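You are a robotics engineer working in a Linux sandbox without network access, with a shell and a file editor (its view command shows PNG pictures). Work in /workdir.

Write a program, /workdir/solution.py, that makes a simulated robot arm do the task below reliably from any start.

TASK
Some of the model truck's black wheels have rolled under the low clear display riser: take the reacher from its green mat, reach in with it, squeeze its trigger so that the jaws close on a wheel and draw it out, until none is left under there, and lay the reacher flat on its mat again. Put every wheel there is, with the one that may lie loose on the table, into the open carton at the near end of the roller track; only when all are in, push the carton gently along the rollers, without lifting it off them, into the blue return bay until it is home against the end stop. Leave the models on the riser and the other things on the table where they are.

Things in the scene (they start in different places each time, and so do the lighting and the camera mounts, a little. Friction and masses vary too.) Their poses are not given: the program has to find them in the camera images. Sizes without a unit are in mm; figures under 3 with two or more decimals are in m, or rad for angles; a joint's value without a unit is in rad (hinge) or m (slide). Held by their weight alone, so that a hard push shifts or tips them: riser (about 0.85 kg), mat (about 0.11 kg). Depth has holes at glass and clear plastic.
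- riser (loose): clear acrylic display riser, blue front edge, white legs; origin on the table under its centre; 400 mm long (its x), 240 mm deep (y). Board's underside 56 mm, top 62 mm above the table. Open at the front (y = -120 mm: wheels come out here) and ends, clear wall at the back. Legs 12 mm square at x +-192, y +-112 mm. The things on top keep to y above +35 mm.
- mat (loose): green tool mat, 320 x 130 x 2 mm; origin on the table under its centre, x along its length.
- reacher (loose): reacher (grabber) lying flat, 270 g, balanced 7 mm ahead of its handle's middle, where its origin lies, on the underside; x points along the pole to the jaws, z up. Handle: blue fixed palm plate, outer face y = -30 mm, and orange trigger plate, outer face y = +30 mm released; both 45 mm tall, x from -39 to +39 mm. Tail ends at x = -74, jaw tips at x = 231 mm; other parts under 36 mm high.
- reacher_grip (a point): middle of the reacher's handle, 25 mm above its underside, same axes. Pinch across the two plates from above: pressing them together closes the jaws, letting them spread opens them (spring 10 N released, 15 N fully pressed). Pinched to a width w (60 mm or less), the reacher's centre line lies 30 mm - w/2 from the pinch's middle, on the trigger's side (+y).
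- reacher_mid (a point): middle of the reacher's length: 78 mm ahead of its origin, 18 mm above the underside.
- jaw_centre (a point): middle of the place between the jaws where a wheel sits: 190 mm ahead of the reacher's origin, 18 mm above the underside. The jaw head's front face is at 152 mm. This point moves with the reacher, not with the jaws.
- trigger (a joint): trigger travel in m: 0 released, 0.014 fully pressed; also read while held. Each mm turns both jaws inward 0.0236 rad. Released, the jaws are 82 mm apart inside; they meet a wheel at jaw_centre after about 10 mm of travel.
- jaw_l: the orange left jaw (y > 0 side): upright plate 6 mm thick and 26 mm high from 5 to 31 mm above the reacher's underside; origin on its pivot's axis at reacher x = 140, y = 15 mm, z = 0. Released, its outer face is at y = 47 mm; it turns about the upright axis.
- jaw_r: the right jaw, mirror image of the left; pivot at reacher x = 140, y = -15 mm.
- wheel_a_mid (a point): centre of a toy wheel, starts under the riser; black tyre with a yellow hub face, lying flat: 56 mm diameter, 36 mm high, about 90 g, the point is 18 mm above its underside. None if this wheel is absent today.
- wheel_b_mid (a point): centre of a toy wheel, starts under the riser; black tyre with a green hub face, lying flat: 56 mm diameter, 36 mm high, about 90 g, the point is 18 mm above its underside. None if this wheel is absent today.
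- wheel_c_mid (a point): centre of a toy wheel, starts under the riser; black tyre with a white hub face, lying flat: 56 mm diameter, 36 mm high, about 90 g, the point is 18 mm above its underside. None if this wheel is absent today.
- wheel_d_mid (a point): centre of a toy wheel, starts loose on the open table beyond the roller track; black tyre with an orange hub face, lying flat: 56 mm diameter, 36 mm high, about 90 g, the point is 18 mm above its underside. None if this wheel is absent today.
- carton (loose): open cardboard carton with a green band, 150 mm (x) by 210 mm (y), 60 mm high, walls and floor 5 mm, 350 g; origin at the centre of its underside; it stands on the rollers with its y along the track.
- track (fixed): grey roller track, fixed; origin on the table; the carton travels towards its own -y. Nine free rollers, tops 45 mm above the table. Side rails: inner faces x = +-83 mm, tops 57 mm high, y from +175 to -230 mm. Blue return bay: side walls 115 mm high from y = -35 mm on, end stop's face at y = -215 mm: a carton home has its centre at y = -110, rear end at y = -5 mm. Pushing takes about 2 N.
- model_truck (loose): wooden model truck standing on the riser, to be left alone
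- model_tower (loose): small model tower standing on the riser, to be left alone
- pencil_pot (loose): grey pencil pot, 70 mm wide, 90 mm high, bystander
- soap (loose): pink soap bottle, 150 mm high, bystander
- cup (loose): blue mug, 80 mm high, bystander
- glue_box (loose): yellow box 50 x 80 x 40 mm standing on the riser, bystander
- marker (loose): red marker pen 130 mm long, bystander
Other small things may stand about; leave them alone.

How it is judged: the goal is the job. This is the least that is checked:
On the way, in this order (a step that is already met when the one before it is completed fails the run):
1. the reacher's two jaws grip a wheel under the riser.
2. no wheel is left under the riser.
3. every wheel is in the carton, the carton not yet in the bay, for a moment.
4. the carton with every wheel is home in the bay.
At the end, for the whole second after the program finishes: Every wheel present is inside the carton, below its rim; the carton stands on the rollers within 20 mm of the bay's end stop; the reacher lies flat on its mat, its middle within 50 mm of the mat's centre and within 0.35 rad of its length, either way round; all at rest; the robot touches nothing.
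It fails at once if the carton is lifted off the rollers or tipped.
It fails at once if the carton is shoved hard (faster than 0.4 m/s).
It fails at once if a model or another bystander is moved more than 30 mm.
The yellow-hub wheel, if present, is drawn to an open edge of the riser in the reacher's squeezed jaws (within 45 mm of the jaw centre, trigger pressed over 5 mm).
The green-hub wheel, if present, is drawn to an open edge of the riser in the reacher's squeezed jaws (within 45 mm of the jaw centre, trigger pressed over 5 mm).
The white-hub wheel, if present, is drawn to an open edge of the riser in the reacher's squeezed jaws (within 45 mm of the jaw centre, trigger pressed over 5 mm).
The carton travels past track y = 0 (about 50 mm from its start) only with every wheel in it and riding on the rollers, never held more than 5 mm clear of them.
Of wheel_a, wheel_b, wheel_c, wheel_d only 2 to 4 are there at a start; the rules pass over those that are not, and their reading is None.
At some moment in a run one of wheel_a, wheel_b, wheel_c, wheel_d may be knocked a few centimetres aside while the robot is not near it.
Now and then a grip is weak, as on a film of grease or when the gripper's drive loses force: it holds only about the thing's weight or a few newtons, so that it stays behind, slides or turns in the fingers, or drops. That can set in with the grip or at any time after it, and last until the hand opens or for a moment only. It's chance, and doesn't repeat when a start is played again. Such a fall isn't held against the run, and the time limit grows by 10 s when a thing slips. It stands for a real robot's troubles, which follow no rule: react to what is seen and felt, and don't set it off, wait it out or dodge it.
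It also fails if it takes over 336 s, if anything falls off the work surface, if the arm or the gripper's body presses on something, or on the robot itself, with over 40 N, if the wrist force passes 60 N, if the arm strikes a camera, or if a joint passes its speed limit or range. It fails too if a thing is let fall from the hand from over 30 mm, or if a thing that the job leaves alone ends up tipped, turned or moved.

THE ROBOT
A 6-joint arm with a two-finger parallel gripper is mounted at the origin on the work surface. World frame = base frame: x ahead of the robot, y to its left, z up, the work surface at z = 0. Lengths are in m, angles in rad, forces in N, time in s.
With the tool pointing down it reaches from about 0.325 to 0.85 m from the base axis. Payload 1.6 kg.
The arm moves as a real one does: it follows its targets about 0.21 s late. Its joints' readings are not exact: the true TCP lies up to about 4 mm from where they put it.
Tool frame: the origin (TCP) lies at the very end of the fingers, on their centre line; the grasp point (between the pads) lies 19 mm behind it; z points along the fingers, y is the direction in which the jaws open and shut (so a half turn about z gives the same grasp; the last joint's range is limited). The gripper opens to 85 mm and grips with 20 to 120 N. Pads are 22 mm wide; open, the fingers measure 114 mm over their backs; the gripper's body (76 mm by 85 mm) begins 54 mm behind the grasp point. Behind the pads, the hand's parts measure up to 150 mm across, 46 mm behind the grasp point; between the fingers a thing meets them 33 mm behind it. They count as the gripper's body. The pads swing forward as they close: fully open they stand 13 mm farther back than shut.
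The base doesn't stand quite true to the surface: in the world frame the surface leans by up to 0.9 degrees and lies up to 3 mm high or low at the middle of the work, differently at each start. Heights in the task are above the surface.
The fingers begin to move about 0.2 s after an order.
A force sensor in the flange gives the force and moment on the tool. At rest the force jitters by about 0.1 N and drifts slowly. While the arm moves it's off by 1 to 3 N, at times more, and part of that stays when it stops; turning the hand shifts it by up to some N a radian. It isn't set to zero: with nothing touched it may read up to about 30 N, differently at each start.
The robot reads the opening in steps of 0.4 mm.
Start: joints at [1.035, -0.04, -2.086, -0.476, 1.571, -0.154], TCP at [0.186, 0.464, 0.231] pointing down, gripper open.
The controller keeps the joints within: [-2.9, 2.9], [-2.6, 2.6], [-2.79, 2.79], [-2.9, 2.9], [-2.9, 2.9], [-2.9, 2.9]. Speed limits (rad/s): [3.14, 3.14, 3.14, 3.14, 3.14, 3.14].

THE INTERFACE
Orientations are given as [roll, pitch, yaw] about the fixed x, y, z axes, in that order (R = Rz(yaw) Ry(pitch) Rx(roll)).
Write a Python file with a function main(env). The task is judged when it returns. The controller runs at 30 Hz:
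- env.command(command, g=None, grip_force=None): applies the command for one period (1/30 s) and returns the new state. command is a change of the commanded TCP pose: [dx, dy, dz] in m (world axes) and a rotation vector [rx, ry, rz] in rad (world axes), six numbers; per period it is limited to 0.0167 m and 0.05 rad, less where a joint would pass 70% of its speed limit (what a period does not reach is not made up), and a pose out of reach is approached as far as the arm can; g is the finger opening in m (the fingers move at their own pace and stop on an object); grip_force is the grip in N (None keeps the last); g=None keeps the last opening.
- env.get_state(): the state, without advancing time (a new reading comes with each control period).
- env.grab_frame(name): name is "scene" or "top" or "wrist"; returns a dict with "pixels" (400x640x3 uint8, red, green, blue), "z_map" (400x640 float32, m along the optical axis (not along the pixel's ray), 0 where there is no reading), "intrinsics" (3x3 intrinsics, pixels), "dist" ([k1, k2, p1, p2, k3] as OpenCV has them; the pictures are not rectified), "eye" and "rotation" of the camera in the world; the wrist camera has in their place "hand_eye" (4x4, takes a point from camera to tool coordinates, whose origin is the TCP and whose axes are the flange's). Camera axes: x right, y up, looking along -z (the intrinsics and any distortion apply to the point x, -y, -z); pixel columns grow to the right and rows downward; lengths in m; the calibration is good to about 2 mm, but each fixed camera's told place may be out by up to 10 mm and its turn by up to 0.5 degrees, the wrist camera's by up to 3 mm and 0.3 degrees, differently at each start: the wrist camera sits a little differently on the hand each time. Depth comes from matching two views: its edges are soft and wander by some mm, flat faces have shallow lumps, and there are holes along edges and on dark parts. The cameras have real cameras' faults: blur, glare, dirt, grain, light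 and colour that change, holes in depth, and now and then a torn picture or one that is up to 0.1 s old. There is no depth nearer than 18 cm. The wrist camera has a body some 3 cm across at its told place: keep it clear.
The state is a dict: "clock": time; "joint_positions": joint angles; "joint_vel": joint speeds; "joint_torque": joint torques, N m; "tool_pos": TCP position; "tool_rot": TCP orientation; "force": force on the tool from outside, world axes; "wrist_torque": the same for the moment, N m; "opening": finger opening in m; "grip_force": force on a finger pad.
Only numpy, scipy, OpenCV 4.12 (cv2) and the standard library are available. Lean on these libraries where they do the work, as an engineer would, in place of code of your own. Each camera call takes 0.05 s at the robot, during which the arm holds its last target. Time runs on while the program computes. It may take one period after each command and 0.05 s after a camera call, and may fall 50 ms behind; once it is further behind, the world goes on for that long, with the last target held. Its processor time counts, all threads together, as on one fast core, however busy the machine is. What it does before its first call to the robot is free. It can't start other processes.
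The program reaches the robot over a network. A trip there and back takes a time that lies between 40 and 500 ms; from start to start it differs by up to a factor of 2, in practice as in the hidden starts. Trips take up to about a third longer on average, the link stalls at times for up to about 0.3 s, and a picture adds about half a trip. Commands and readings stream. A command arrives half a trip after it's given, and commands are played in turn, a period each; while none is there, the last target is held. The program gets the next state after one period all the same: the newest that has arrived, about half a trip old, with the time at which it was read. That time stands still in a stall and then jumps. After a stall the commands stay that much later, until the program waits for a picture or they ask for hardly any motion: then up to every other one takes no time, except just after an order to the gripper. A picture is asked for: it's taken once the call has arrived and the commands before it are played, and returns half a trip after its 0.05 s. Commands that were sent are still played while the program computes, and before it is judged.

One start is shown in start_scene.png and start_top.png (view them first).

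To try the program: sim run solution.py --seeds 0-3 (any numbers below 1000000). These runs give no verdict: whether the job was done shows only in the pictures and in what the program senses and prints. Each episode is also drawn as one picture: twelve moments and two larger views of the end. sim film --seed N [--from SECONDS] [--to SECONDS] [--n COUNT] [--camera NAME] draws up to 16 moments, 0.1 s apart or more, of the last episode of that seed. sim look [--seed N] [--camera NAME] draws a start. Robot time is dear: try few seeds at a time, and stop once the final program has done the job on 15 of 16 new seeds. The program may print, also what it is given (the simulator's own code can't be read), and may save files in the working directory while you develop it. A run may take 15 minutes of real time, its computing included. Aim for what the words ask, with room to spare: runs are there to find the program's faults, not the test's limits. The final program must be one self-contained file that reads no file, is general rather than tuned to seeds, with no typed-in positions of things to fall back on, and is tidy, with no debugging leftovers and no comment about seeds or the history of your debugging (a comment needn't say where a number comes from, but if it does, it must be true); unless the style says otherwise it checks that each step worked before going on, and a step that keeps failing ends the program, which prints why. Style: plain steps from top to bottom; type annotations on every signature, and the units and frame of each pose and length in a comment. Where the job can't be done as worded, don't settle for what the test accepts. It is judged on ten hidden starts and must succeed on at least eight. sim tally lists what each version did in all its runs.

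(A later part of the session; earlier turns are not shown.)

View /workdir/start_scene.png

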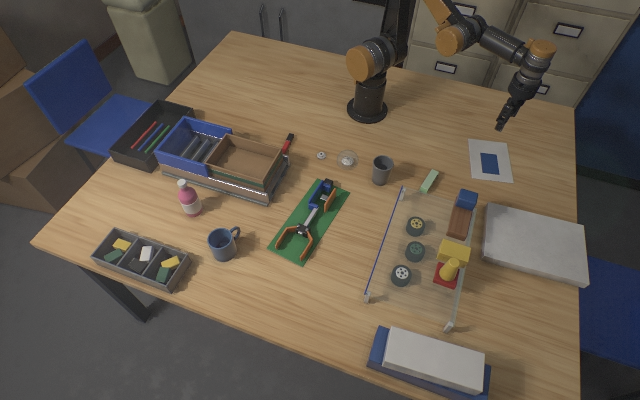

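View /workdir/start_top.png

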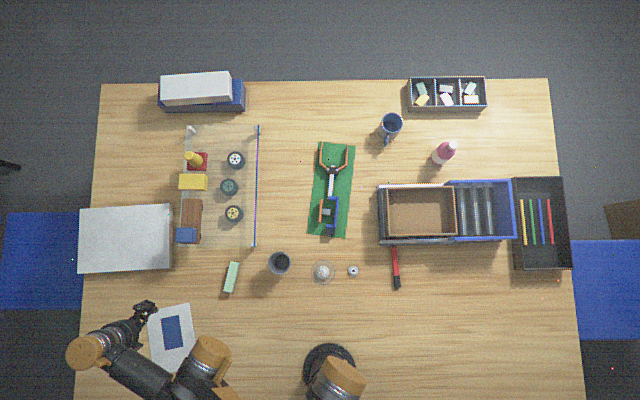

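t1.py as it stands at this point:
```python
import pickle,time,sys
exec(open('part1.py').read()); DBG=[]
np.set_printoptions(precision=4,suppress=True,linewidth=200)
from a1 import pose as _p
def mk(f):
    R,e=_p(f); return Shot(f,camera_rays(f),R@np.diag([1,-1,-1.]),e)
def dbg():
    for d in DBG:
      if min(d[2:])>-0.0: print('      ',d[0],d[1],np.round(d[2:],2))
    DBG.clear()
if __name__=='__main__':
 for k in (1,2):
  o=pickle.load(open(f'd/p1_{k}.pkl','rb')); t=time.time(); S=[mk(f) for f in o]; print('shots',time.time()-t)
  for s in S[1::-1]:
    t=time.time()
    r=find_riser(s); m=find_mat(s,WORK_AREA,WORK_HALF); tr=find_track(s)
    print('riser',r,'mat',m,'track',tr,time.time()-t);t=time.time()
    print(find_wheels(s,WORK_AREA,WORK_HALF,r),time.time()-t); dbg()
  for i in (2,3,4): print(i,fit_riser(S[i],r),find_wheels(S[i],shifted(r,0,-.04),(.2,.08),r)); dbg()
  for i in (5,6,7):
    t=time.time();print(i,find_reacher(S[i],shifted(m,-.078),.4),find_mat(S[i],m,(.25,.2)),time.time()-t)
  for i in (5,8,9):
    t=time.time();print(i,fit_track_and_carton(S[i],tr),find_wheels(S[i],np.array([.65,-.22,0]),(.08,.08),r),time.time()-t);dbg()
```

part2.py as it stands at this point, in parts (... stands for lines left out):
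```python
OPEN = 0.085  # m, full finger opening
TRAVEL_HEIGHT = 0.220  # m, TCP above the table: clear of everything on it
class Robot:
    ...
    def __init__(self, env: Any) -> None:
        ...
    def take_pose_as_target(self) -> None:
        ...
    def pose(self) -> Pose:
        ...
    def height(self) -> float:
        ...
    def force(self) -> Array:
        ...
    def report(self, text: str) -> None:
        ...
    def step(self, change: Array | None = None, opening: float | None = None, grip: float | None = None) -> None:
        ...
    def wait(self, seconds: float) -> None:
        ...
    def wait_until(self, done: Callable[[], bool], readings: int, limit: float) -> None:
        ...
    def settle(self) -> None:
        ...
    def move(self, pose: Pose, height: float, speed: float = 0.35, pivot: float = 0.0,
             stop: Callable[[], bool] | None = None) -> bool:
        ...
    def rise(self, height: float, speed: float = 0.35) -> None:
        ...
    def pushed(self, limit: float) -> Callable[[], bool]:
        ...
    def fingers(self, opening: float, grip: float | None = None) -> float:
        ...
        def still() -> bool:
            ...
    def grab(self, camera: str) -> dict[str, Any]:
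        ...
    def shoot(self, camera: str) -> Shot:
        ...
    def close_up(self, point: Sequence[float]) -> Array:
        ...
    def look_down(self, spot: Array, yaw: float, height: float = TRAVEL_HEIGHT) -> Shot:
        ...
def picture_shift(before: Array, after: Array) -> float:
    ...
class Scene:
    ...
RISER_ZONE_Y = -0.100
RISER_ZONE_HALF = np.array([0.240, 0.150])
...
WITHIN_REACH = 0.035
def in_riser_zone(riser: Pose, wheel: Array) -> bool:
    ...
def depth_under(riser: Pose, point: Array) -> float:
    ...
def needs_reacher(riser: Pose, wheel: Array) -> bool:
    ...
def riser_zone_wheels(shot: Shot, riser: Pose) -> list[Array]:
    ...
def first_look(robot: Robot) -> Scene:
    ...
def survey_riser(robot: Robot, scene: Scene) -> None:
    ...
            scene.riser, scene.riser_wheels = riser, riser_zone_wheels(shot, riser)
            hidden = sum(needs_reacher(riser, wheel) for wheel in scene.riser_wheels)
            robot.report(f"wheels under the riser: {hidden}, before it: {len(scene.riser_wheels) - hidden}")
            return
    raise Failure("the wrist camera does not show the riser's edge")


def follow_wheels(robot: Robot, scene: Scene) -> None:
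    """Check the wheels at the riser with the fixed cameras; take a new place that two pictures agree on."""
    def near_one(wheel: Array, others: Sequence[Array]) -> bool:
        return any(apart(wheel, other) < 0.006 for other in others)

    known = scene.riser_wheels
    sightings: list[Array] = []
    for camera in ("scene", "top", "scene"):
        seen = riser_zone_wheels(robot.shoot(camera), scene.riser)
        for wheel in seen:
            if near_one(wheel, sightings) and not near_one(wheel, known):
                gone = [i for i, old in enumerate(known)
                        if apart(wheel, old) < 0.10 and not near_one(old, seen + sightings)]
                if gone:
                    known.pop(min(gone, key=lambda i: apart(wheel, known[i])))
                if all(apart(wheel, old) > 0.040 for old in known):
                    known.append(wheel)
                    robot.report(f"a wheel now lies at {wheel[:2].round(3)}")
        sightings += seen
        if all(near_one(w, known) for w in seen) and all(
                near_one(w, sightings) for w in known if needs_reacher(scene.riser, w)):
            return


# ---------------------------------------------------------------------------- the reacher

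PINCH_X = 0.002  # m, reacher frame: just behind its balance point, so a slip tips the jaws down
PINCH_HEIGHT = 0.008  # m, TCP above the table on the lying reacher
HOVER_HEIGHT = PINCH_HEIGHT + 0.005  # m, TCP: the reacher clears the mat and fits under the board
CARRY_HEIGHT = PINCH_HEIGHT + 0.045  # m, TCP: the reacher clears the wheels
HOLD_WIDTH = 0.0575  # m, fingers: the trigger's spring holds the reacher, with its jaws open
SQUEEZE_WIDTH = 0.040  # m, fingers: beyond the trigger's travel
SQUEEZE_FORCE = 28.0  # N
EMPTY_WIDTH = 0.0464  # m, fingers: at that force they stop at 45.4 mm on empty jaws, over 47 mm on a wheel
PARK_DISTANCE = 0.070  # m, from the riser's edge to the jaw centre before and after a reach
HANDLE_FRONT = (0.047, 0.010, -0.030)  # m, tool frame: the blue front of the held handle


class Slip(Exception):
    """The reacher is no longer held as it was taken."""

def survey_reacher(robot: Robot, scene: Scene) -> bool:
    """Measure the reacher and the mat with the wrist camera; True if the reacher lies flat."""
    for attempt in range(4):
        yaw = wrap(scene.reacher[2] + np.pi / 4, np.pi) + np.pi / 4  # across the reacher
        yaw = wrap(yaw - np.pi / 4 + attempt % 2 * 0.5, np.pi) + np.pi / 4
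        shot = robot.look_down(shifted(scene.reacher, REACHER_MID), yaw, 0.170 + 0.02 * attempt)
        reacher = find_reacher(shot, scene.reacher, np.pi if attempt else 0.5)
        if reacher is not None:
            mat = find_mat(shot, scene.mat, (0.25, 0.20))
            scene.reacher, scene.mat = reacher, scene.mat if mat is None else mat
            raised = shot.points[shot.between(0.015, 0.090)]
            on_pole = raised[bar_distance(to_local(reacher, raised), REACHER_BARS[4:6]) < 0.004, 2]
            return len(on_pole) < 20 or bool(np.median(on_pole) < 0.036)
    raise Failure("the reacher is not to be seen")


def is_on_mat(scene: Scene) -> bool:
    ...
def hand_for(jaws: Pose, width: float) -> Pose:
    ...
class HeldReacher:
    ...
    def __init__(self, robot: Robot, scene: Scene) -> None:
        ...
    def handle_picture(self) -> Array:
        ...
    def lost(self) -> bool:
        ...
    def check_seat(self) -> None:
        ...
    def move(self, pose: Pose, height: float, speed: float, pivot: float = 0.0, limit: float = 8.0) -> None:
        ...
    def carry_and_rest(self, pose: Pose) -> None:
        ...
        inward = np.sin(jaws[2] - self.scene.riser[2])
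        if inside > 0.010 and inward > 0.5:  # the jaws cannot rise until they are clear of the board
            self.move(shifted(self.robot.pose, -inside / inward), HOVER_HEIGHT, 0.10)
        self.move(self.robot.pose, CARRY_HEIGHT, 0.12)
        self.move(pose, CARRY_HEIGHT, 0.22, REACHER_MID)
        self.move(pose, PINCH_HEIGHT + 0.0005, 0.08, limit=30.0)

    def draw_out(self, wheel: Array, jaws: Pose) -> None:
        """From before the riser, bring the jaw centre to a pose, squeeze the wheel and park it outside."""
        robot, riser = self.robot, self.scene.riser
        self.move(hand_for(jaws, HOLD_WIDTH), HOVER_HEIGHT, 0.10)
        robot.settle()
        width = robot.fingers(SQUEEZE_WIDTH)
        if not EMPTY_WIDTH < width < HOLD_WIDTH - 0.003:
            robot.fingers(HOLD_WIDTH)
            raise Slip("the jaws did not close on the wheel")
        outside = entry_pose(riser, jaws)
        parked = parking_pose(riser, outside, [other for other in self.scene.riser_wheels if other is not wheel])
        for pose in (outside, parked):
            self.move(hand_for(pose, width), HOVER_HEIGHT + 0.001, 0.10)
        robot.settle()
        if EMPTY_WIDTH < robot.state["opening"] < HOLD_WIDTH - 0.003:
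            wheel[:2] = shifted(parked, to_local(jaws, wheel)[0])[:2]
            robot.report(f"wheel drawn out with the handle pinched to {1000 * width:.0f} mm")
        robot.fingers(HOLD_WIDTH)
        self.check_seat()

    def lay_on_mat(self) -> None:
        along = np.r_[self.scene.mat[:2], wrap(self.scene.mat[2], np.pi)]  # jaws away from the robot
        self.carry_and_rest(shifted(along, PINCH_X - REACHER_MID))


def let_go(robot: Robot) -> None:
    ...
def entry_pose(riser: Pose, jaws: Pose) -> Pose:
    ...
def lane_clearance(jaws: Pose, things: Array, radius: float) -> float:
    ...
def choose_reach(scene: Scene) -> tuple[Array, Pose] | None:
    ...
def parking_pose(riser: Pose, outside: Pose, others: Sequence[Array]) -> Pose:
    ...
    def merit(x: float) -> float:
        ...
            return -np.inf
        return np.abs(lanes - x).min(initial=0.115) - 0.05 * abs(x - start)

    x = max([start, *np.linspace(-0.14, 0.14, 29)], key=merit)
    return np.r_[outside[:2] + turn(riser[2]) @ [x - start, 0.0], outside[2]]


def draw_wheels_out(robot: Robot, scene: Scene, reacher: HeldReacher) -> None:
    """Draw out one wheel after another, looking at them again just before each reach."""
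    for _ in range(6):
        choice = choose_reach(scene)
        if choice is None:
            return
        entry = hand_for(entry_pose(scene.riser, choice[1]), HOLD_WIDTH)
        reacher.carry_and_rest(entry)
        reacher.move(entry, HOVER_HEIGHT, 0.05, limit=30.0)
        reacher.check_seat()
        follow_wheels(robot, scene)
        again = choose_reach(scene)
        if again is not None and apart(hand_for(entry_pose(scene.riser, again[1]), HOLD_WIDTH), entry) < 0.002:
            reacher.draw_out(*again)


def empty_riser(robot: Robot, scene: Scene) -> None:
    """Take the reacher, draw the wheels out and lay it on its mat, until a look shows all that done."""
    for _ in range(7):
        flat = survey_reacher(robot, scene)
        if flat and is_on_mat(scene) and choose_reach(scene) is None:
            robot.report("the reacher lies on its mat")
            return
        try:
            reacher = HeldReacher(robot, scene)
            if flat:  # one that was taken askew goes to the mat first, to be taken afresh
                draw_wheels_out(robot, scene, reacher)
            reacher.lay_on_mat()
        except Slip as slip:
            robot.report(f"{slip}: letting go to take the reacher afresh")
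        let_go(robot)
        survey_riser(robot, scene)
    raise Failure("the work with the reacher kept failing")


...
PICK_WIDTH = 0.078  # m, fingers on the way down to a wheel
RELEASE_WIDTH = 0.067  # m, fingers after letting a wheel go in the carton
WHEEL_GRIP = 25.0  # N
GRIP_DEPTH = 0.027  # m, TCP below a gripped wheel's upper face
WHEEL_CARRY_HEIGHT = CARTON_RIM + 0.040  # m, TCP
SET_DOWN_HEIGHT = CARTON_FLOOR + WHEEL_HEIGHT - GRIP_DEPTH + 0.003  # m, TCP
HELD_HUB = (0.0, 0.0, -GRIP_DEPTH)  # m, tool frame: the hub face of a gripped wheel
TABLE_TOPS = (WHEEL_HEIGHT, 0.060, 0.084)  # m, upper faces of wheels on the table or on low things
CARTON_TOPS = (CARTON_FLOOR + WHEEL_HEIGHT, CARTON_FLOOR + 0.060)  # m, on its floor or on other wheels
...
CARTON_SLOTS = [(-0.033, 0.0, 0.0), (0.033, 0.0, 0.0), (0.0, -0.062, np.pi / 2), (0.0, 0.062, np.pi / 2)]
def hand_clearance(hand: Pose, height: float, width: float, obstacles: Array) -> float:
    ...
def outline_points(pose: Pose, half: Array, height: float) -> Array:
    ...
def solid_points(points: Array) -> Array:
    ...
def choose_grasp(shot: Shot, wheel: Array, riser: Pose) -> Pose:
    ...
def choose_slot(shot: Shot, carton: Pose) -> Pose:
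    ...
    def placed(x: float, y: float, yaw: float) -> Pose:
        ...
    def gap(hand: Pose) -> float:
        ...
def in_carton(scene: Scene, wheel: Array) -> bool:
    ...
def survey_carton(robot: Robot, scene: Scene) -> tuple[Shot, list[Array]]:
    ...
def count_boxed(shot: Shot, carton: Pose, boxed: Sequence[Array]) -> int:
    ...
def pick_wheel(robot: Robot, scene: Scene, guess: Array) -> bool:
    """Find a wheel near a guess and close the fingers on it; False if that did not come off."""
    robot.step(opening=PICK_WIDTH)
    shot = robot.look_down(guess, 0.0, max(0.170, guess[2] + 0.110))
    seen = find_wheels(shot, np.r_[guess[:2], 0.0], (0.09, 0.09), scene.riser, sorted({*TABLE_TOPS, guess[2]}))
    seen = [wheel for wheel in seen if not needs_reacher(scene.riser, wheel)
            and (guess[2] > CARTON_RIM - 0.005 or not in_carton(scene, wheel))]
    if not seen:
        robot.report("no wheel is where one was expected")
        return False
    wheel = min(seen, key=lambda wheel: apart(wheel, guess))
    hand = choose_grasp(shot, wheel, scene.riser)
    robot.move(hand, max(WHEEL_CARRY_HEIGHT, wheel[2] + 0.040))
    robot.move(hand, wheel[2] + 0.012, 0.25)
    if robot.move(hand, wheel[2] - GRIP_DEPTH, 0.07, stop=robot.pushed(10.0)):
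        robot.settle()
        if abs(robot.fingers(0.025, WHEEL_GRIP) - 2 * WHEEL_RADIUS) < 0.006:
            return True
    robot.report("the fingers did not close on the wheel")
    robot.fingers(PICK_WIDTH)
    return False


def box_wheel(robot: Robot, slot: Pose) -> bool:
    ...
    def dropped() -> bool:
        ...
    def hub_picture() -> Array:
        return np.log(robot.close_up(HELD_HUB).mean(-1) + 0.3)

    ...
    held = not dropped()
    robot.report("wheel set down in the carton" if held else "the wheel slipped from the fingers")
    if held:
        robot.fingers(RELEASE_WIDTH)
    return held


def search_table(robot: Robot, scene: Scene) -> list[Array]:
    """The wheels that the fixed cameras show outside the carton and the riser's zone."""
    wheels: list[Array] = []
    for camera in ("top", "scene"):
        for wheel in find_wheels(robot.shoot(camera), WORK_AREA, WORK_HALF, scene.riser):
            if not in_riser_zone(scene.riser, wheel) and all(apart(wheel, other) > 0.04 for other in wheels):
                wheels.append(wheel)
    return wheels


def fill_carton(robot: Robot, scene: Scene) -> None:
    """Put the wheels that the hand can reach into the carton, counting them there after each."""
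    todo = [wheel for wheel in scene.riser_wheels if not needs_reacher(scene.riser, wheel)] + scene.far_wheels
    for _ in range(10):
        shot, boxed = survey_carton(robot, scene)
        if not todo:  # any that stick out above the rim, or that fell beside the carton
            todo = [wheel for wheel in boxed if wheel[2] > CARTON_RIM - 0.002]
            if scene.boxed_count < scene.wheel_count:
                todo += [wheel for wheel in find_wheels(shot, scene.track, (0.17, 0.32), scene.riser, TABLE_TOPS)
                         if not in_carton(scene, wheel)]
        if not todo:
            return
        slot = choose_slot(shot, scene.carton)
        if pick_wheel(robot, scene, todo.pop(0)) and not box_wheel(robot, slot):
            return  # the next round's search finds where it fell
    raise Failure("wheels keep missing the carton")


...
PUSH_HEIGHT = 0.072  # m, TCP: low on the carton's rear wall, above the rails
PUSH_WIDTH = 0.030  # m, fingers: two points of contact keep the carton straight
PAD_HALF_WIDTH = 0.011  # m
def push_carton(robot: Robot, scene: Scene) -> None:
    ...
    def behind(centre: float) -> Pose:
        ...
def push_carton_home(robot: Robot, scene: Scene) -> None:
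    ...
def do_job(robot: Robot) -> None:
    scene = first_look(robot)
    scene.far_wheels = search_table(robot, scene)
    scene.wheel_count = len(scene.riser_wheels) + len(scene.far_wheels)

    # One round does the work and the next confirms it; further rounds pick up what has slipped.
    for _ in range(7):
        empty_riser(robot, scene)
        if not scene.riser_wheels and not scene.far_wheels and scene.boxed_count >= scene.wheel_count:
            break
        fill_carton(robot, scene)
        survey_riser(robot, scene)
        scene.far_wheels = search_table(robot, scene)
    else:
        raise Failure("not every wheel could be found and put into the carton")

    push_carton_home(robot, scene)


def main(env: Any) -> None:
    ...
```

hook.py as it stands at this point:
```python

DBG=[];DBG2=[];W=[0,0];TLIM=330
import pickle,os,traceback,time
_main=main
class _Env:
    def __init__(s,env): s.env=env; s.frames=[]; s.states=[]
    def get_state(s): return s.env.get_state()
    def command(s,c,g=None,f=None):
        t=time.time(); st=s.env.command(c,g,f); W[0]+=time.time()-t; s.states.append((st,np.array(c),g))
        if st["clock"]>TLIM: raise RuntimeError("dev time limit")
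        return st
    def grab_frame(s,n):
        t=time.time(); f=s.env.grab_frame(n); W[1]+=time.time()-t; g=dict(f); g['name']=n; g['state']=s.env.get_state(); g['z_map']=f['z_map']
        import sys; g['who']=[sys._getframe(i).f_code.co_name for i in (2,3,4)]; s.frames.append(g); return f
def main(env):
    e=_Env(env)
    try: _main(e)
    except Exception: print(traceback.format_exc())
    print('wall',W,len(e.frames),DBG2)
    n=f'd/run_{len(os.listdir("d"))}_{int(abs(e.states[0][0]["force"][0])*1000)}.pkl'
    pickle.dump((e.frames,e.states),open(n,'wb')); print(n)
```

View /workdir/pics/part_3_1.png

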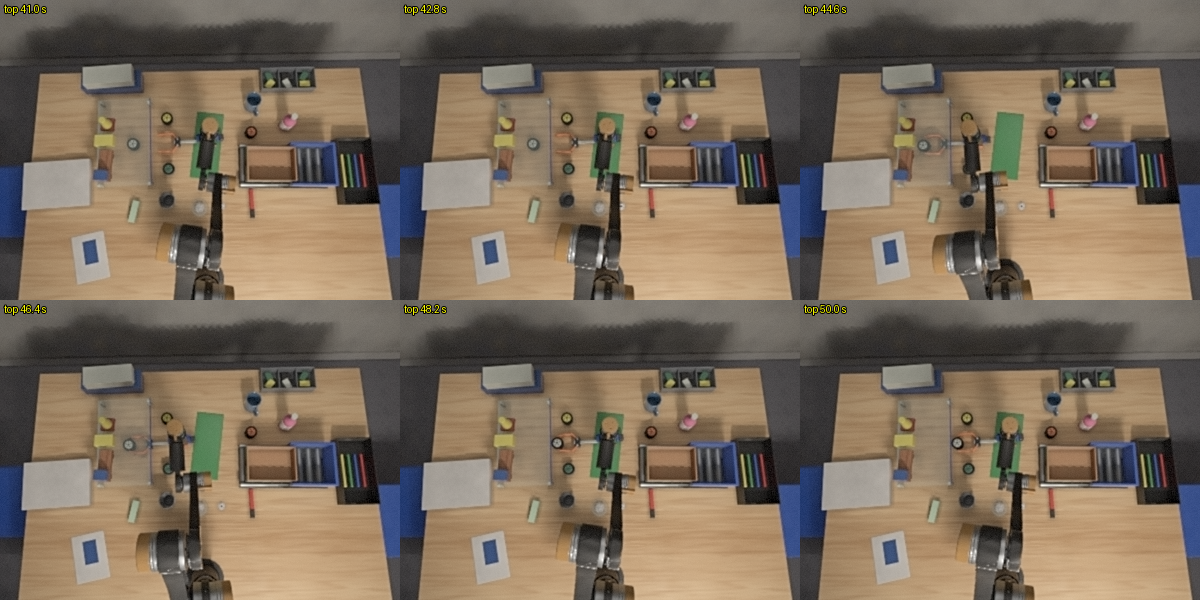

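```bash
cd /workdir; sim film --seed 1 --from 43.2 --to 44.1 --n 4 --camera top; sim film --seed 1 --from 44.3 --to 45.5 --n 4 --camera top; python3 -c "
import cv2,numpy as np
r=[]
for n in (4,5):
  im=cv2.imread(f'pics/part_{n}_1.png')
  for y in (0,450):
    for x in (0,600): r.append(cv2.resize(im[y+160:y+275,x+160:x+330],None,fx=2,fy=2,interpolation=cv2.INTER_CUBIC))
cv2.imwrite('m.png',np.vstack([np.hstack(r[:4]),np.hstack(r[4:])]))"
```

View /workdir/m.png

```text
picture: /workdir/pics/part_4_1.png
picture: /workdir/pics/part_5_1.png
```

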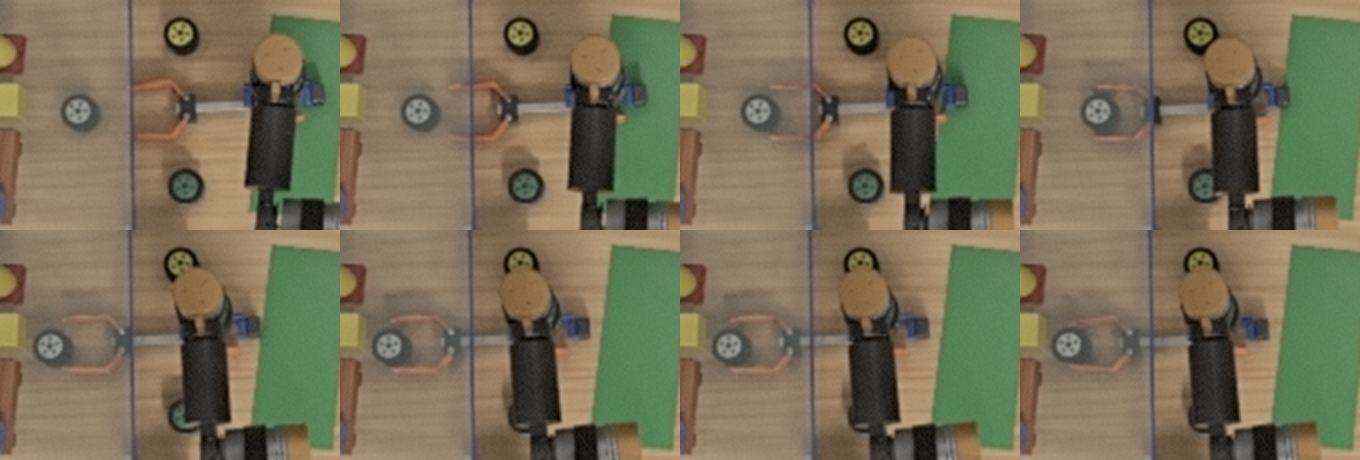

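```bash
cd /workdir; rm d/run_6*; cat > t4.py <<'E'
from t1 import *
F,S=pickle.load(open('d/run_5_368.pkl','rb'))
H=[f for f in F if 'hub_picture' in f['who']]
cv2.imwrite('m.png',np.hstack([f['pixels'][160:400,170:420,::-1] for f in H]))
for s,c,g in S[::8]:
    if 80<s['clock']<93 or 44<s['clock']<52: print(round(s['clock'],1),s['tool_pos'].round(4),s['force'].round(1),round(s['opening']*1000,1),round(s['grip_force'],1))
E
python3 t4.py
```

View /workdir/m.png

```text
44.3 [0.6896 0.1564 0.0111] [ -2.8  -5.1 -21.3] 77.8 0.0
44.5 [0.6897 0.1564 0.0085] [ -3.4  -5.7 -20.7] 77.8 0.0
44.8 [0.6896 0.1564 0.0082] [ -3.2  -5.2 -20.6] 75.5 0.0
45.1 [0.69   0.1565 0.0085] [ -3.   -5.1 -19.5] 55.1 27.6
45.5 [0.6899 0.1565 0.0085] [ -1.7  -5.1 -16.1] 55.1 27.9
45.7 [0.6893 0.1564 0.0267] [ -2.3  -5.4 -22.2] 55.1 27.4
46.0 [0.6894 0.1564 0.0717] [ -2.7  -5.8 -21.5] 55.1 27.4
46.2 [0.6897 0.1565 0.1184] [ -3.6  -5.5 -21.9] 55.1 27.4
46.5 [0.6897 0.1564 0.1407] [ -3.   -5.8 -22.2] 55.1 27.4
46.8 [0.6864 0.1496 0.1441] [ -3.1  -5.2 -21.9] 55.1 27.4
47.0 [0.6724 0.1219 0.1439] [ -1.2  -5.2 -20.7] 55.1 27.4
47.3 [0.649  0.0756 0.1438] [ -1.9  -5.3 -22.2] 55.1 27.4
47.6 [0.6186 0.0158 0.1434] [ -3.7  -5.5 -21. ] 55.1 27.4
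47.9 [ 0.5842 -0.0516  0.1429] [ -1.5  -4.9 -21.4] 55.1 27.4
48.1 [ 0.5484 -0.1211  0.1424] [ -1.4  -7.4 -21.3] 55.1 27.4
48.4 [ 0.5151 -0.1856  0.1419] [ -2.   -5.  -21.4] 55.1 27.4
48.6 [ 0.4841 -0.245   0.1414] [ -2.5  -3.9 -23.3] 55.1 27.4
48.9 [ 0.4607 -0.2872  0.1413] [ -1.7  -4.9 -22.2] 55.1 27.4
49.2 [ 0.4496 -0.3089  0.1415] [ -1.8  -6.1 -21.5] 55.1 27.4
49.5 [ 0.4485 -0.312   0.1406] [ -1.6  -6.3 -23.1] 55.1 27.4
49.8 [ 0.449  -0.3117  0.1404] [ -1.6  -5.5 -22. ] 55.1 27.4
50.1 [ 0.4487 -0.3122  0.1394] [ -1.6  -6.1 -21.9] 55.1 27.4
50.4 [ 0.449  -0.3127  0.1304] [ -2.1  -5.9 -21.1] 55.1 27.4
50.6 [ 0.4487 -0.3125  0.1129] [ -1.9  -6.9 -21.7] 55.1 27.4
50.9 [ 0.4487 -0.3124  0.0924] [ -1.4  -5.5 -21.6] 55.1 27.4
51.2 [ 0.4486 -0.3123  0.0735] [ -2.2  -5.9 -21.8] 55.1 27.4
51.4 [ 0.4486 -0.3123  0.0609] [ -1.2  -6.5 -21.2] 55.1 27.4
51.7 [ 0.4486 -0.3124  0.0577] [ -1.8  -6.2 -21.2] 55.1 27.4
52.0 [ 0.4486 -0.3124  0.0574] [ -1.9  -6.2 -21.3] 55.1 27.4
80.2 [ 0.4887 -0.1807  0.142 ] [ -3.6  -4.2 -20.9] 30.1 0.0
80.5 [ 0.4889 -0.1796  0.1285] [ -2.2  -4.9 -20.1] 30.1 0.0
80.7 [ 0.4888 -0.1794  0.1009] [ -3.3  -5.3 -21.8] 30.1 0.0
81.0 [ 0.4886 -0.1793  0.076 ] [ -3.4  -5.3 -21.5] 30.1 0.0
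81.3 [ 0.4887 -0.1793  0.069 ] [ -3.3  -4.9 -20.9] 30.1 0.0
81.5 [ 0.4888 -0.1792  0.0684] [ -2.6  -4.3 -21.1] 30.1 0.0
81.8 [ 0.4887 -0.1792  0.0682] [ -2.3  -4.8 -21.1] 30.1 0.0
82.1 [ 0.4881 -0.1818  0.0678] [ -3.4  -3.9 -22. ] 30.1 0.0
82.3 [ 0.4881 -0.1875  0.0681] [ -3.1  -4.6 -20.8] 30.1 0.0
82.6 [ 0.4878 -0.1952  0.0681] [ -2.8  -4.9 -21.5] 30.1 0.0
82.8 [ 0.4873 -0.2039  0.068 ] [ -3.9  -2.4 -20.8] 30.1 0.5
83.1 [ 0.4867 -0.215   0.0679] [ -4.   -2.8 -20.3] 30.1 0.5
83.4 [ 0.4859 -0.2269  0.0678] [ -2.7  -3.2 -22. ] 30.1 0.5
83.7 [ 0.4851 -0.2396  0.0676] [ -3.4  -2.4 -22. ] 30.1 0.4
83.9 [ 0.4843 -0.2527  0.0675] [ -1.8  -4.  -21.6] 30.1 0.4
84.2 [ 0.4836 -0.2658  0.0674] [ -3.1  -3.5 -21.9] 30.1 0.5
84.5 [ 0.4828 -0.2784  0.0673] [ -2.2  -3.4 -22.6] 30.1 0.4
84.7 [ 0.4821 -0.2908  0.0673] [ -2.4  -3.6 -22.7] 30.1 0.4
85.0 [ 0.4814 -0.3027  0.0671] [ -3.4  -3.6 -22.4] 30.1 0.4
85.3 [ 0.4808 -0.3128  0.067 ] [ -3.1  -2.9 -21.4] 30.1 0.5
85.5 [ 0.4803 -0.3214  0.0669] [ -4.   -3.9 -21.5] 30.1 0.4
85.8 [ 0.4799 -0.3281  0.0669] [ -2.5  -3.3 -22.5] 30.1 0.4
86.1 [ 0.4796 -0.3325  0.0669] [ -3.1  -3.9 -21.4] 30.1 0.3
86.3 [ 0.4795 -0.3344  0.0668] [ -3.1  -3.4 -21.7] 30.1 0.3
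86.6 [ 0.4795 -0.3346  0.0669] [ -2.6  -3.6 -21.9] 30.1 0.3
86.9 [ 0.4795 -0.3347  0.0669] [ -2.4  -3.7 -22. ] 30.1 0.3
87.1 [ 0.4795 -0.3347  0.0668] [ -2.4  -3.8 -21.9] 30.1 0.3
87.4 [ 0.4795 -0.3348  0.0669] [ -2.5  -3.8 -22.1] 30.1 0.4
87.7 [ 0.4794 -0.335   0.0668] [ -2.6  -3.8 -22.1] 30.1 0.4
87.9 [ 0.4795 -0.3351  0.0668] [ -2.5  -3.5 -21.8] 30.1 0.4
88.2 [ 0.4794 -0.3354  0.0668] [ -2.6  -3.4 -21.3] 30.1 0.4
88.5 [ 0.4794 -0.3356  0.0668] [ -2.2  -3.3 -21.5] 30.1 0.4
88.7 [ 0.4794 -0.3359  0.0668] [ -2.1  -3.6 -21.6] 30.1 0.4
89.0 [ 0.4794 -0.3363  0.0668] [ -2.8  -3.4 -21. ] 30.1 0.4
89.3 [ 0.4794 -0.3367  0.0668] [ -2.9  -3.2 -21. ] 30.1 0.4
89.5 [ 0.4794 -0.3371  0.0668] [ -3.1  -3.  -21.4] 30.1 0.4
89.8 [ 0.4793 -0.3376  0.0668] [ -2.8  -4.  -21. ] 30.1 0.4
90.1 [ 0.4793 -0.3381  0.0668] [ -2.7  -3.7 -21.1] 30.1 0.4
90.3 [ 0.4794 -0.3383  0.0668] [ -3.   -1.  -20.7] 30.1 1.4
90.6 [ 0.4796 -0.3385  0.0667] [ -1.8   1.4 -19.6] 30.1 2.5
90.9 [ 0.4797 -0.3386  0.0668] [ -1.4   2.  -19.6] 30.1 2.9
91.1 [ 0.4782 -0.3365  0.0659] [ -2.2  -5.1 -21.2] 30.1 0.0
91.4 [ 0.48   -0.3275  0.0667] [ -3.1  -5.9 -21.2] 30.1 0.0
91.7 [ 0.4805 -0.3248  0.0678] [ -3.4  -4.9 -21.5] 30.1 0.0
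91.9 [ 0.4796 -0.324   0.0886] [ -3.7  -4.6 -21.5] 30.1 0.0
92.2 [ 0.4801 -0.3244  0.1308] [ -2.8  -3.8 -21.5] 30.1 0.0
92.5 [ 0.4801 -0.3244  0.16  ] [ -2.7  -5.1 -21.2] 30.1 0.0
92.7 [ 0.479  -0.3239  0.1661] [ -2.1  -4.7 -21.8] 30.1 0.0
93.0 [ 0.4732 -0.3256  0.1759] [ -2.   -4.3 -21.5] 30.1 0.0
```

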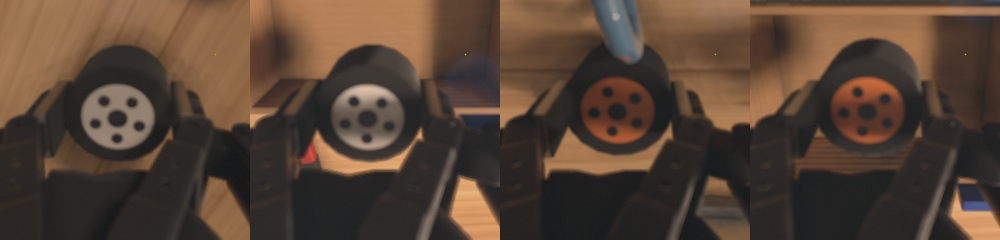

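```bash
cd /workdir; python3 - <<'E'
s=open('part2.py').read()
def rep(a,b):
    global s
    assert s.count(a)==1,(a,s.count(a)); s=s.replace(a,b)
rep('''        return np.log(robot.close_up(HELD_HUB).mean(-1) + 0.3)
''','''        grey = np.log(robot.close_up(HELD_HUB).mean(-1) + 0.3)
        return (grey - cv2.GaussianBlur(grey, (0, 0), 5))[8:-8, 8:-8]
''')
rep('''        yaw = wrap(scene.reacher[2] + np.pi / 4, np.pi) + np.pi / 4  # across the reacher
        yaw = wrap(yaw - np.pi / 4 + attempt % 2 * 0.5, np.pi) + np.pi / 4
''','''        across = scene.reacher[2] + np.pi / 2 + 0.5 * (attempt % 2)
        yaw = wrap(across - np.pi / 4, np.pi) + np.pi / 4  # the half turn that suits the last joint
''')
a=s.index("def follow_wheels"); b=s.index("# ---------------------------------------------------------------------------- the reacher")
s=s[:a]+'''def follow_wheels(robot: Robot, scene: Scene) -> None:
    """Check the wheels at the riser with the fixed cameras.

    A wheel has moved if two pictures agree on its new place; a further wheel needs both cameras.
    """
    def near_one(wheel: Array, others: Sequence[Array]) -> bool:
        return any(apart(wheel, other) < 0.006 for other in others)

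    known = scene.riser_wheels
    sightings: dict[str, list[Array]] = {"scene": [], "top": []}
    for camera, other_camera in (("scene", "top"), ("top", "scene"), ("scene", "top")):
        seen = riser_zone_wheels(robot.shoot(camera), scene.riser)
        earlier = sightings["scene"] + sightings["top"]
        for wheel in seen:
            if near_one(wheel, known) or not near_one(wheel, earlier):
                continue
            gone = [i for i, old in enumerate(known) if apart(wheel, old) < 0.18 and not near_one(old, seen)]
            if gone:
                known[min(gone, key=lambda i: apart(wheel, known[i]))] = wheel
            elif near_one(wheel, sightings[other_camera]):
                known.append(wheel)
        sightings[camera] += seen
        hidden = [wheel for wheel in known if needs_reacher(scene.riser, wheel)]
        if all(near_one(wheel, known) for wheel in seen) and all(near_one(wheel, seen) for wheel in hidden):
            return


'''+s[b:]
rep('''    def draw_out(self, wheel: Array, jaws: Pose) -> None:
        """From before the riser, bring the jaw centre to a pose, squeeze the wheel and park it outside."""
''','''    def draw_out(self, wheel: Array, jaws: Pose) -> bool:
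        """From before the riser, bring the jaw centre to a pose, squeeze the wheel and park it outside.

        Returns whether the jaws held the wheel all the way.
        """
''')
a=s.index("        width = robot.fingers(SQUEEZE_WIDTH)"); b=s.index("    def lay_on_mat")
s=s[:a]+'''        width = robot.fingers(SQUEEZE_WIDTH)
        if width > WEAK_WIDTH:
            raise Slip("the trigger does not go in")
        outside = entry_pose(riser, jaws)
        if width > EMPTY_WIDTH:
            parked = parking_pose(riser, outside, [other for other in self.scene.riser_wheels if other is not wheel])
            for pose in (outside, parked):
                self.move(hand_for(pose, width), HOVER_HEIGHT + 0.001, 0.10)
            robot.settle()
        held = width > EMPTY_WIDTH and EMPTY_WIDTH < robot.state["opening"] < WEAK_WIDTH
        if held:
            wheel[:2] = shifted(parked, to_local(jaws, wheel)[0])[:2]
        robot.report(f"{'wheel drawn out' if held else 'no wheel in the jaws'}, handle at {1000 * width:.1f} mm")
        robot.fingers(HOLD_WIDTH)
        self.check_seat()
        return held

'''+s[b:]
rep("PARK_DISTANCE = 0.070","WEAK_WIDTH = 0.0545  # m, fingers: even a wheel at the jaws' tips lets them close further than this\nPARK_DISTANCE = 0.070")
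a=s.index("def draw_wheels_out"); b=s.index("def empty_riser")
s=s[:a]+'''def draw_wheels_out(robot: Robot, scene: Scene, reacher: HeldReacher) -> None:
    """Draw out one wheel after another, looking at them just before and after each reach."""
    misses = 0
    for _ in range(7):
        choice = choose_reach(scene)
        if choice is None or misses == 2:
            return
        entry = hand_for(entry_pose(scene.riser, choice[1]), HOLD_WIDTH)
        reacher.carry_and_rest(entry)
        reacher.move(entry, HOVER_HEIGHT, 0.05, limit=30.0)
        reacher.check_seat()
        follow_wheels(robot, scene)
        choice = choose_reach(scene)
        if choice is not None and apart(hand_for(entry_pose(scene.riser, choice[1]), HOLD_WIDTH), entry) < 0.003:
            misses += not reacher.draw_out(*choice)
            follow_wheels(robot, scene)


'''+s[b:]
rep('''        flat = survey_reacher(robot, scene)
''','''        flat = survey_reacher(robot, scene)
        follow_wheels(robot, scene)
''')
rep('''        if pick_wheel(robot, scene, todo.pop(0)) and not box_wheel(robot, slot):
            return  # the next round's search finds where it fell
''','''        if pick_wheel(robot, scene, todo.pop(0)) and not box_wheel(robot, slot):
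            todo.insert(0, np.r_[robot.pose[:2], WHEEL_HEIGHT])
''')
rep("(0.09, 0.09), scene.riser","(0.10, 0.14), scene.riser")
rep('''def search_table(robot: Robot, scene: Scene) -> list[Array]:
    """The wheels that the fixed cameras show outside the carton and the riser's zone."""''','''def search_table(robot: Robot, scene: Scene, tops: Sequence[float]) -> list[Array]:
    """The wheels that the fixed cameras show outside the carton and the riser's zone; tops as for find_wheels."""''')
rep('''WORK_HALF, scene.riser):
            if not in_riser_zone(scene.riser, wheel) and all(''','''WORK_HALF, scene.riser, tops):
            elsewhere = not in_riser_zone(scene.riser, wheel) and not in_carton(scene, wheel)
            if elsewhere and all(''')
rep('''search_table(robot, scene)
    scene.wheel_count''','''search_table(robot, scene, TABLE_TOPS[:1])
    scene.wheel_count''')
rep('''        scene.far_wheels = search_table(robot, scene)
''','''        missing = scene.boxed_count < scene.wheel_count
        scene.far_wheels = search_table(robot, scene, TABLE_TOPS if missing else TABLE_TOPS[:1])
''')
open('part2.py','w').write(s)
E
cat > hook.py <<'E'

DBG=[];DBG2=[];W=[0,0];TLIM=330
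import pickle,os,traceback,time,sys
_main=main
class _Env:
    def __init__(s,env):
        s.env=env; s.n=0; s.states=[]; s.dir=f'd/r{int(abs(env.get_state()["force"][0])*10):03d}_{int(abs(env.get_state()["force"][1])*10):03d}_{len(os.listdir("d"))}'; os.makedirs(s.dir,exist_ok=True); print(s.dir)
    def get_state(s): return s.env.get_state()
    def command(s,c,g=None,f=None):
        st=s.env.command(c,g,f); s.states.append((st,np.array(c),g))
        if st["clock"]>TLIM: raise RuntimeError("dev time limit")
        return st
    def grab_frame(s,n):
        f=s.env.grab_frame(n); g=dict(f); g['name']=n; g['state']=s.env.get_state(); g['z_map']=(f['z_map']*1e4).clip(0,65000).astype('uint16')
        g['who']=[sys._getframe(i).f_code.co_name for i in (2,3,4)]
        pickle.dump(g,open(f'{s.dir}/{s.n:03d}_{n}_{g["state"]["clock"]:05.1f}.pkl','wb')); s.n+=1; return f
def main(env):
    e=_Env(env)
    try: _main(e)
    except Exception: print(traceback.format_exc())
    print(DBG2)
    D=sorted([(round(min(d[2:])/.03,1),round(sum(d[2:])/.2,1),*d[0].round(2).tolist(),float(round(d[1],3))) for d in DBG if .6<min(min(d[2:])/.03,sum(d[2:])/.2)<1.5],key=lambda d:min(d[:2]))
    print('marginal',[tuple(map(float,d)) for d in D][-25:])
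    pickle.dump(e.states,open(e.dir+'/states.pkl','wb'))
E
df -h . | tail -1; cat part1.py part2.py hook.py > dev.py; time sim run dev.py --seeds 4-7
```

```text
/dev/vda        252G  2.0G   80G   3% /
seed 4: ran (112.47 s, 3.87 s of it while the program computed)
  peaks (forces smoothed over 0.04 s; joint_speed as a share of its limit): {'wrist_N': 10.99, 'joint_speed': 0.49}
  printed:
    d/r175_016_7
    [  3.1 s] wheels under the riser: 2, before it: 0
    [ 24.0 s] wheel drawn out, handle at 47.3 mm
    [ 35.7 s] wheel drawn out, handle at 47.3 mm
    [ 45.7 s] wheels under the riser: 0, before it: 2
    [ 48.1 s] the reacher lies on its mat
    [ 50.6 s] wheels in the carton: 0 of 2
    [ 64.2 s] wheel set down in the carton
    [ 67.2 s] wheels in the carton: 1 of 2
    [ 81.0 s] wheel set down in the carton
    [ 84.1 s] wheels in the carton: 2 of 2
    [ 87.2 s] wheels under the riser: 0, before it: 0
    [ 90.5 s] the reacher lies on its mat
    [ 93.0 s] wheels in the carton: 2 of 2
    [111.0 s] wheels in the carton: 2 of 2
    [111.0 s] the carton is 2 mm from the end stop
    [111.0 s] done
    [(1.0, [0, 0]), (0.97, [-1, 1]), (0.97, [-2, 1]), (0.97, [-1, 0]), (0.97, [-1, 0]), ('area', 0.0), (0.92, [0, 0]), ('area', 0.0), (0.97, [0, 0]), ('area', 0.0), ('area', 0.0), ('area', 0.0)]
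    marginal [(0.7, 1.1, 0.32, 0.3, 0.036), (0.7, 1.0, 0.26, 0.31, 0.036), (0.7, 0.9, 0.26, 0.31, 0.036)]
seed 5: ran (99.27 s, 4.2 s of it while the program computed)
  peaks (forces smoothed over 0.04 s; joint_speed as a share of its limit): {'wrist_N': 7.78, 'joint_speed': 0.48}
  printed:
    d/r031_170_6
    [  3.4 s] wheels under the riser: 1, before it: 0
    [ 24.9 s] wheel drawn out, handle at 47.3 mm
    [ 34.6 s] wheels under the riser: 0, before it: 1
    [ 37.0 s] the reacher lies on its mat
    [ 39.8 s] wheels in the carton: 0 of 2
    [ 53.6 s] wheel set down in the carton
    [ 56.7 s] wheels in the carton: 1 of 2
    [ 67.7 s] wheel set down in the carton
    [ 70.9 s] wheels in the carton: 2 of 2
    [ 74.1 s] wheels under the riser: 0, before it: 0
    [ 77.4 s] the reacher lies on its mat
    [ 80.2 s] wheels in the carton: 2 of 2
    [ 97.6 s] wheels in the carton: 2 of 2
    [ 97.6 s] the carton is 2 mm from the end stop
    [ 97.6 s] done
    [(1.0, [0, 0]), (0.99, [0, 0]), (0.99, [-1, 0]), ('area', 0.0), (0.96, [0, 0]), ('area', 0.0), (1.0, [0, 0]), ('area', 0.0), ('area', 0.0), ('area', 0.0)]
    marginal [(0.7, 0.6, 0.26, 0.31, 0.036), (0.7, 0.7, 0.26, 0.31, 0.036), (1.2, 0.7, 0.56, -0.18, 0.034), (1.3, 0.7, 0.92, -0.51, 0.036), (1.4, 0.8, 0.92, -0.51, 0.036), (1.2, 0.8, 0.56, -0.18, 0.036), (2.5, 1.4, 0.52, 0.33, 0.036)]
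seed 6: ran (166.27 s, 19.57 s of it while the program computed)
  peaks (forces smoothed over 0.04 s; joint_speed as a share of its limit): {'wrist_N': 9.52, 'joint_speed': 0.43}
  printed:
    d/r074_195_9
    [  3.5 s] wheels under the riser: 2, before it: 0
    [ 24.4 s] wheel drawn out, handle at 47.3 mm
    [ 34.8 s] no wheel in the jaws, handle at 45.0 mm
    [ 47.2 s] no wheel in the jaws, handle at 45.0 mm
    [ 60.9 s] wheels under the riser: 0, before it: 1
    [ 63.3 s] the reacher lies on its mat
    [ 65.7 s] wheels in the carton: 0 of 3
    [ 79.6 s] wheel set down in the carton
    [ 82.7 s] wheels in the carton: 1 of 3
    [ 93.7 s] wheel set down in the carton
    [ 96.9 s] wheels in the carton: 2 of 3
    [100.6 s] wheels under the riser: 0, before it: 0
    [105.0 s] the reacher lies on its mat
    [107.4 s] wheels in the carton: 2 of 3
    [111.2 s] wheels under the riser: 0, before it: 0
    [115.5 s] the reacher lies on its mat
    [117.9 s] wheels in the carton: 2 of 3
    [121.5 s] wheels under the riser: 0, before it: 0
    [125.6 s] the reacher lies on its mat
    [127.9 s] wheels in the carton: 2 of 3
    [131.7 s] wheels under the riser: 0, before it: 0
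    [136.2 s] the reacher lies on its mat
    [138.6 s] wheels in the carton: 2 of 3
    [142.3 s] wheels under the riser: 0, before it: 0
    [146.6 s] the reacher lies on its mat
    [149.0 s] wheels in the carton: 2 of 3
    [152.8 s] wheels under the riser: 0, before it: 0
    [157.1 s] the reacher lies on its mat
    [159.4 s] wheels in the carton: 2 of 3
    [163.2 s] wheels under the riser: 0, before it: 0
    [164.4 s] stopped: not every wheel could be found and put into the carton
    [(1.0, [0, 0]), (0.97, [0, 1]), (0.96, [-1, 1]), (0.96, [0, 1]), (0.94, [0, 0]), (0.96, [0, 1]), (0.94, [0, 0]), ('area', 0.0), (0.91, [0, 0]), ('area', 0.0), (0.98, [0, 0]), ('area', 0.0), ('area', 0.0), ('area', 0.0), ('area', 0.0), ('area', 0.0), ('area', 0.0), ('area', 0.0)]
    marginal [(1.1, 0.8, 0.48, -0.06, 0.06), (1.7, 0.8, 0.39, 0.26, 0.036), (1.4, 0.8, 0.6, 0.32, 0.036), (1.2, 0.8, 0.88, -0.52, 0.036), (0.9, 0.9, 0.64, 0.33, 0.036), (1.3, 0.9, 0.65, 0.28, 0.036), (2.5, 0.9, 0.42, -0.49, 0.036), (0.9, 0.9, 0.65, 0.28, 0.036), (2.0, 0.9, 0.65, 0.28, 0.036), (2.1, 0.9, 0.47, -0.31, 0.06), (2.1, 1.0, 0.65, 0.28, 0.036), (1.2, 1.0, 0.66, 0.28, 0.036), (2.1, 1.0, 0.66, 0.32, 0.036), (1.1, 1.0, 0.65, 0.28, 0.036), (2.7, 1.1, 0.52, 0.34, 0.036), (1.1, 1.1, 0.26, 0.31, 0.036), (1.9, 1.1, 0.65, 0.28, 0.036), (3.1, 1.1, 0.47, -0.31, 0.06), (2.3, 1.1, 0.65, 0.33, 0.036), (2.8, 1.1, 0.65, 0.33, 0.036), (3.4, 1.3, 0.52, 0.34, 0.036), (3.5, 1.3, 0.52, 0.34, 0.036), (2.1, 1.3, 0.65, 0.33, 0.036), (2.4, 1.3, 0.65, 0.28, 0.036), (4.2, 1.4, 0.65, 0.32, 0.036)]
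seed 7: ran (218.35 s, 21.48 s of it while the program computed)
  peaks (forces smoothed over 0.04 s; joint_speed as a share of its limit): {'wrist_N': 7.46, 'joint_speed': 0.56}
  printed:
    d/r041_136_8
    [  3.4 s] wheels under the riser: 3, before it: 0
    [ 25.3 s] wheel drawn out, handle at 47.3 mm
    [ 38.2 s] wheel drawn out, handle at 47.3 mm
    [ 49.9 s] wheel drawn out, handle at 47.3 mm
    [ 59.9 s] wheels under the riser: 0, before it: 3
    [ 62.4 s] the reacher lies on its mat
    [ 64.9 s] wheels in the carton: 0 of 5
    [ 73.1 s] the wheel slipped from the fingers
    [ 76.8 s] wheels in the carton: 0 of 5
    [ 89.8 s] wheel set down in the carton
    [ 92.8 s] wheels in the carton: 1 of 5
    [106.1 s] wheel set down in the carton
    [109.2 s] wheels in the carton: 2 of 5
    [123.3 s] wheel set down in the carton
    [127.3 s] wheels in the carton: 3 of 5
    [139.0 s] wheel set down in the carton
    [143.1 s] wheels in the carton: 4 of 5
    [146.9 s] no wheel is where one was expected
    [150.5 s] wheels in the carton: 4 of 5
    [154.3 s] wheels under the riser: 0, before it: 0
    [158.4 s] the reacher lies on its mat
    [160.9 s] wheels in the carton: 4 of 5
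    [164.6 s] wheels under the riser: 0, before it: 0
    [168.4 s] the reacher lies on its mat
    [170.8 s] wheels in the carton: 4 of 5
    [174.5 s] wheels under the riser: 0, before it: 0
    [178.6 s] the reacher lies on its mat
    [181.0 s] wheels in the carton: 4 of 5
    [184.6 s] wheels under the riser: 0, before it: 0
    [188.4 s] the reacher lies on its mat
    [190.9 s] wheels in the carton: 4 of 5
    [194.7 s] wheels under the riser: 0, before it: 0
    [199.1 s] the reacher lies on its mat
    [201.6 s] wheels in the carton: 4 of 5
    [205.4 s] wheels under the riser: 0, before it: 0
    [209.3 s] the reacher lies on its mat
    [211.7 s] wheels in the carton: 4 of 5
    [215.6 s] wheels under the riser: 0, before it: 0
    [216.6 s] stopped: not every wheel could be found and put into the carton
    [(1.0, [0, 0]), (0.98, [-1, 1]), (0.98, [-1, 1]), (0.99, [-1, 1]), (0.99, [-1, 1]), (0.99, [-1, 1]), (0.99, [-1, 1]), ('area', 0.0), ('area', 0.0), (0.93, [0, 0]), ('area', 0.0), (0.98, [0, 0]), ('area', 0.0), (0.92, [0, 0]), ('area', 1.11), (0.92, [0, 0]), ('area', 0.0), ('area', 1.11), ('area', 1.1), ('area', 1.13), ('area', 1.13), ('area', 0.0), ('area', 0.0), ('area', 0.0)]
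    marginal [(1.0, 0.9, 0.46, -0.29, 0.084), (1.2, 0.9, 0.46, -0.29, 0.084), (2.4, 1.0, 0.45, -0.29, 0.084), (2.6, 1.1, 0.45, -0.29, 0.084), (3.5, 1.1, 0.44, -0.31, 0.06), (3.4, 1.1, 0.44, -0.31, 0.06), (3.4, 1.1, 0.44, -0.31, 0.06), (3.6, 1.1, 0.44, -0.31, 0.06), (1.7, 1.2, 0.32, 0.29, 0.036), (1.5, 1.2, 0.32, 0.29, 0.036), (3.6, 1.2, 0.44, -0.31, 0.06), (1.4, 1.2, 0.32, 0.29, 0.036), (1.5, 1.2, 0.32, 0.29, 0.036), (1.5, 1.2, 0.32, 0.29, 0.036), (1.5, 1.2, 0.32, 0.29, 0.036), (1.6, 1.2, 0.32, 0.29, 0.036), (1.6, 1.2, 0.32, 0.29, 0.036), (4.4, 1.4, 0.45, -0.29, 0.084), (4.2, 1.4, 0.45, -0.29, 0.084), (4.3, 1.4, 0.45, -0.29, 0.084), (4.2, 1.4, 0.45, -0.29, 0.084), (4.1, 1.4, 0.45, -0.29, 0.084), (4.2, 1.4, 0.45, -0.29, 0.084), (4.4, 1.4, 0.45, -0.29, 0.084), (4.7, 1.5, 0.45, -0.29, 0.084)]
seed 4 drawn, picture: /workdir/pics/film_12_4.png
seed 5 drawn, picture: /workdir/pics/film_12_5.png
seed 6 drawn, picture: /workdir/pics/film_12_6.png
seed 7 drawn, picture: /workdir/pics/film_12_7.png
4 run

real	17m18.293s
user	0m0.078s
sys	0m0.022s
```

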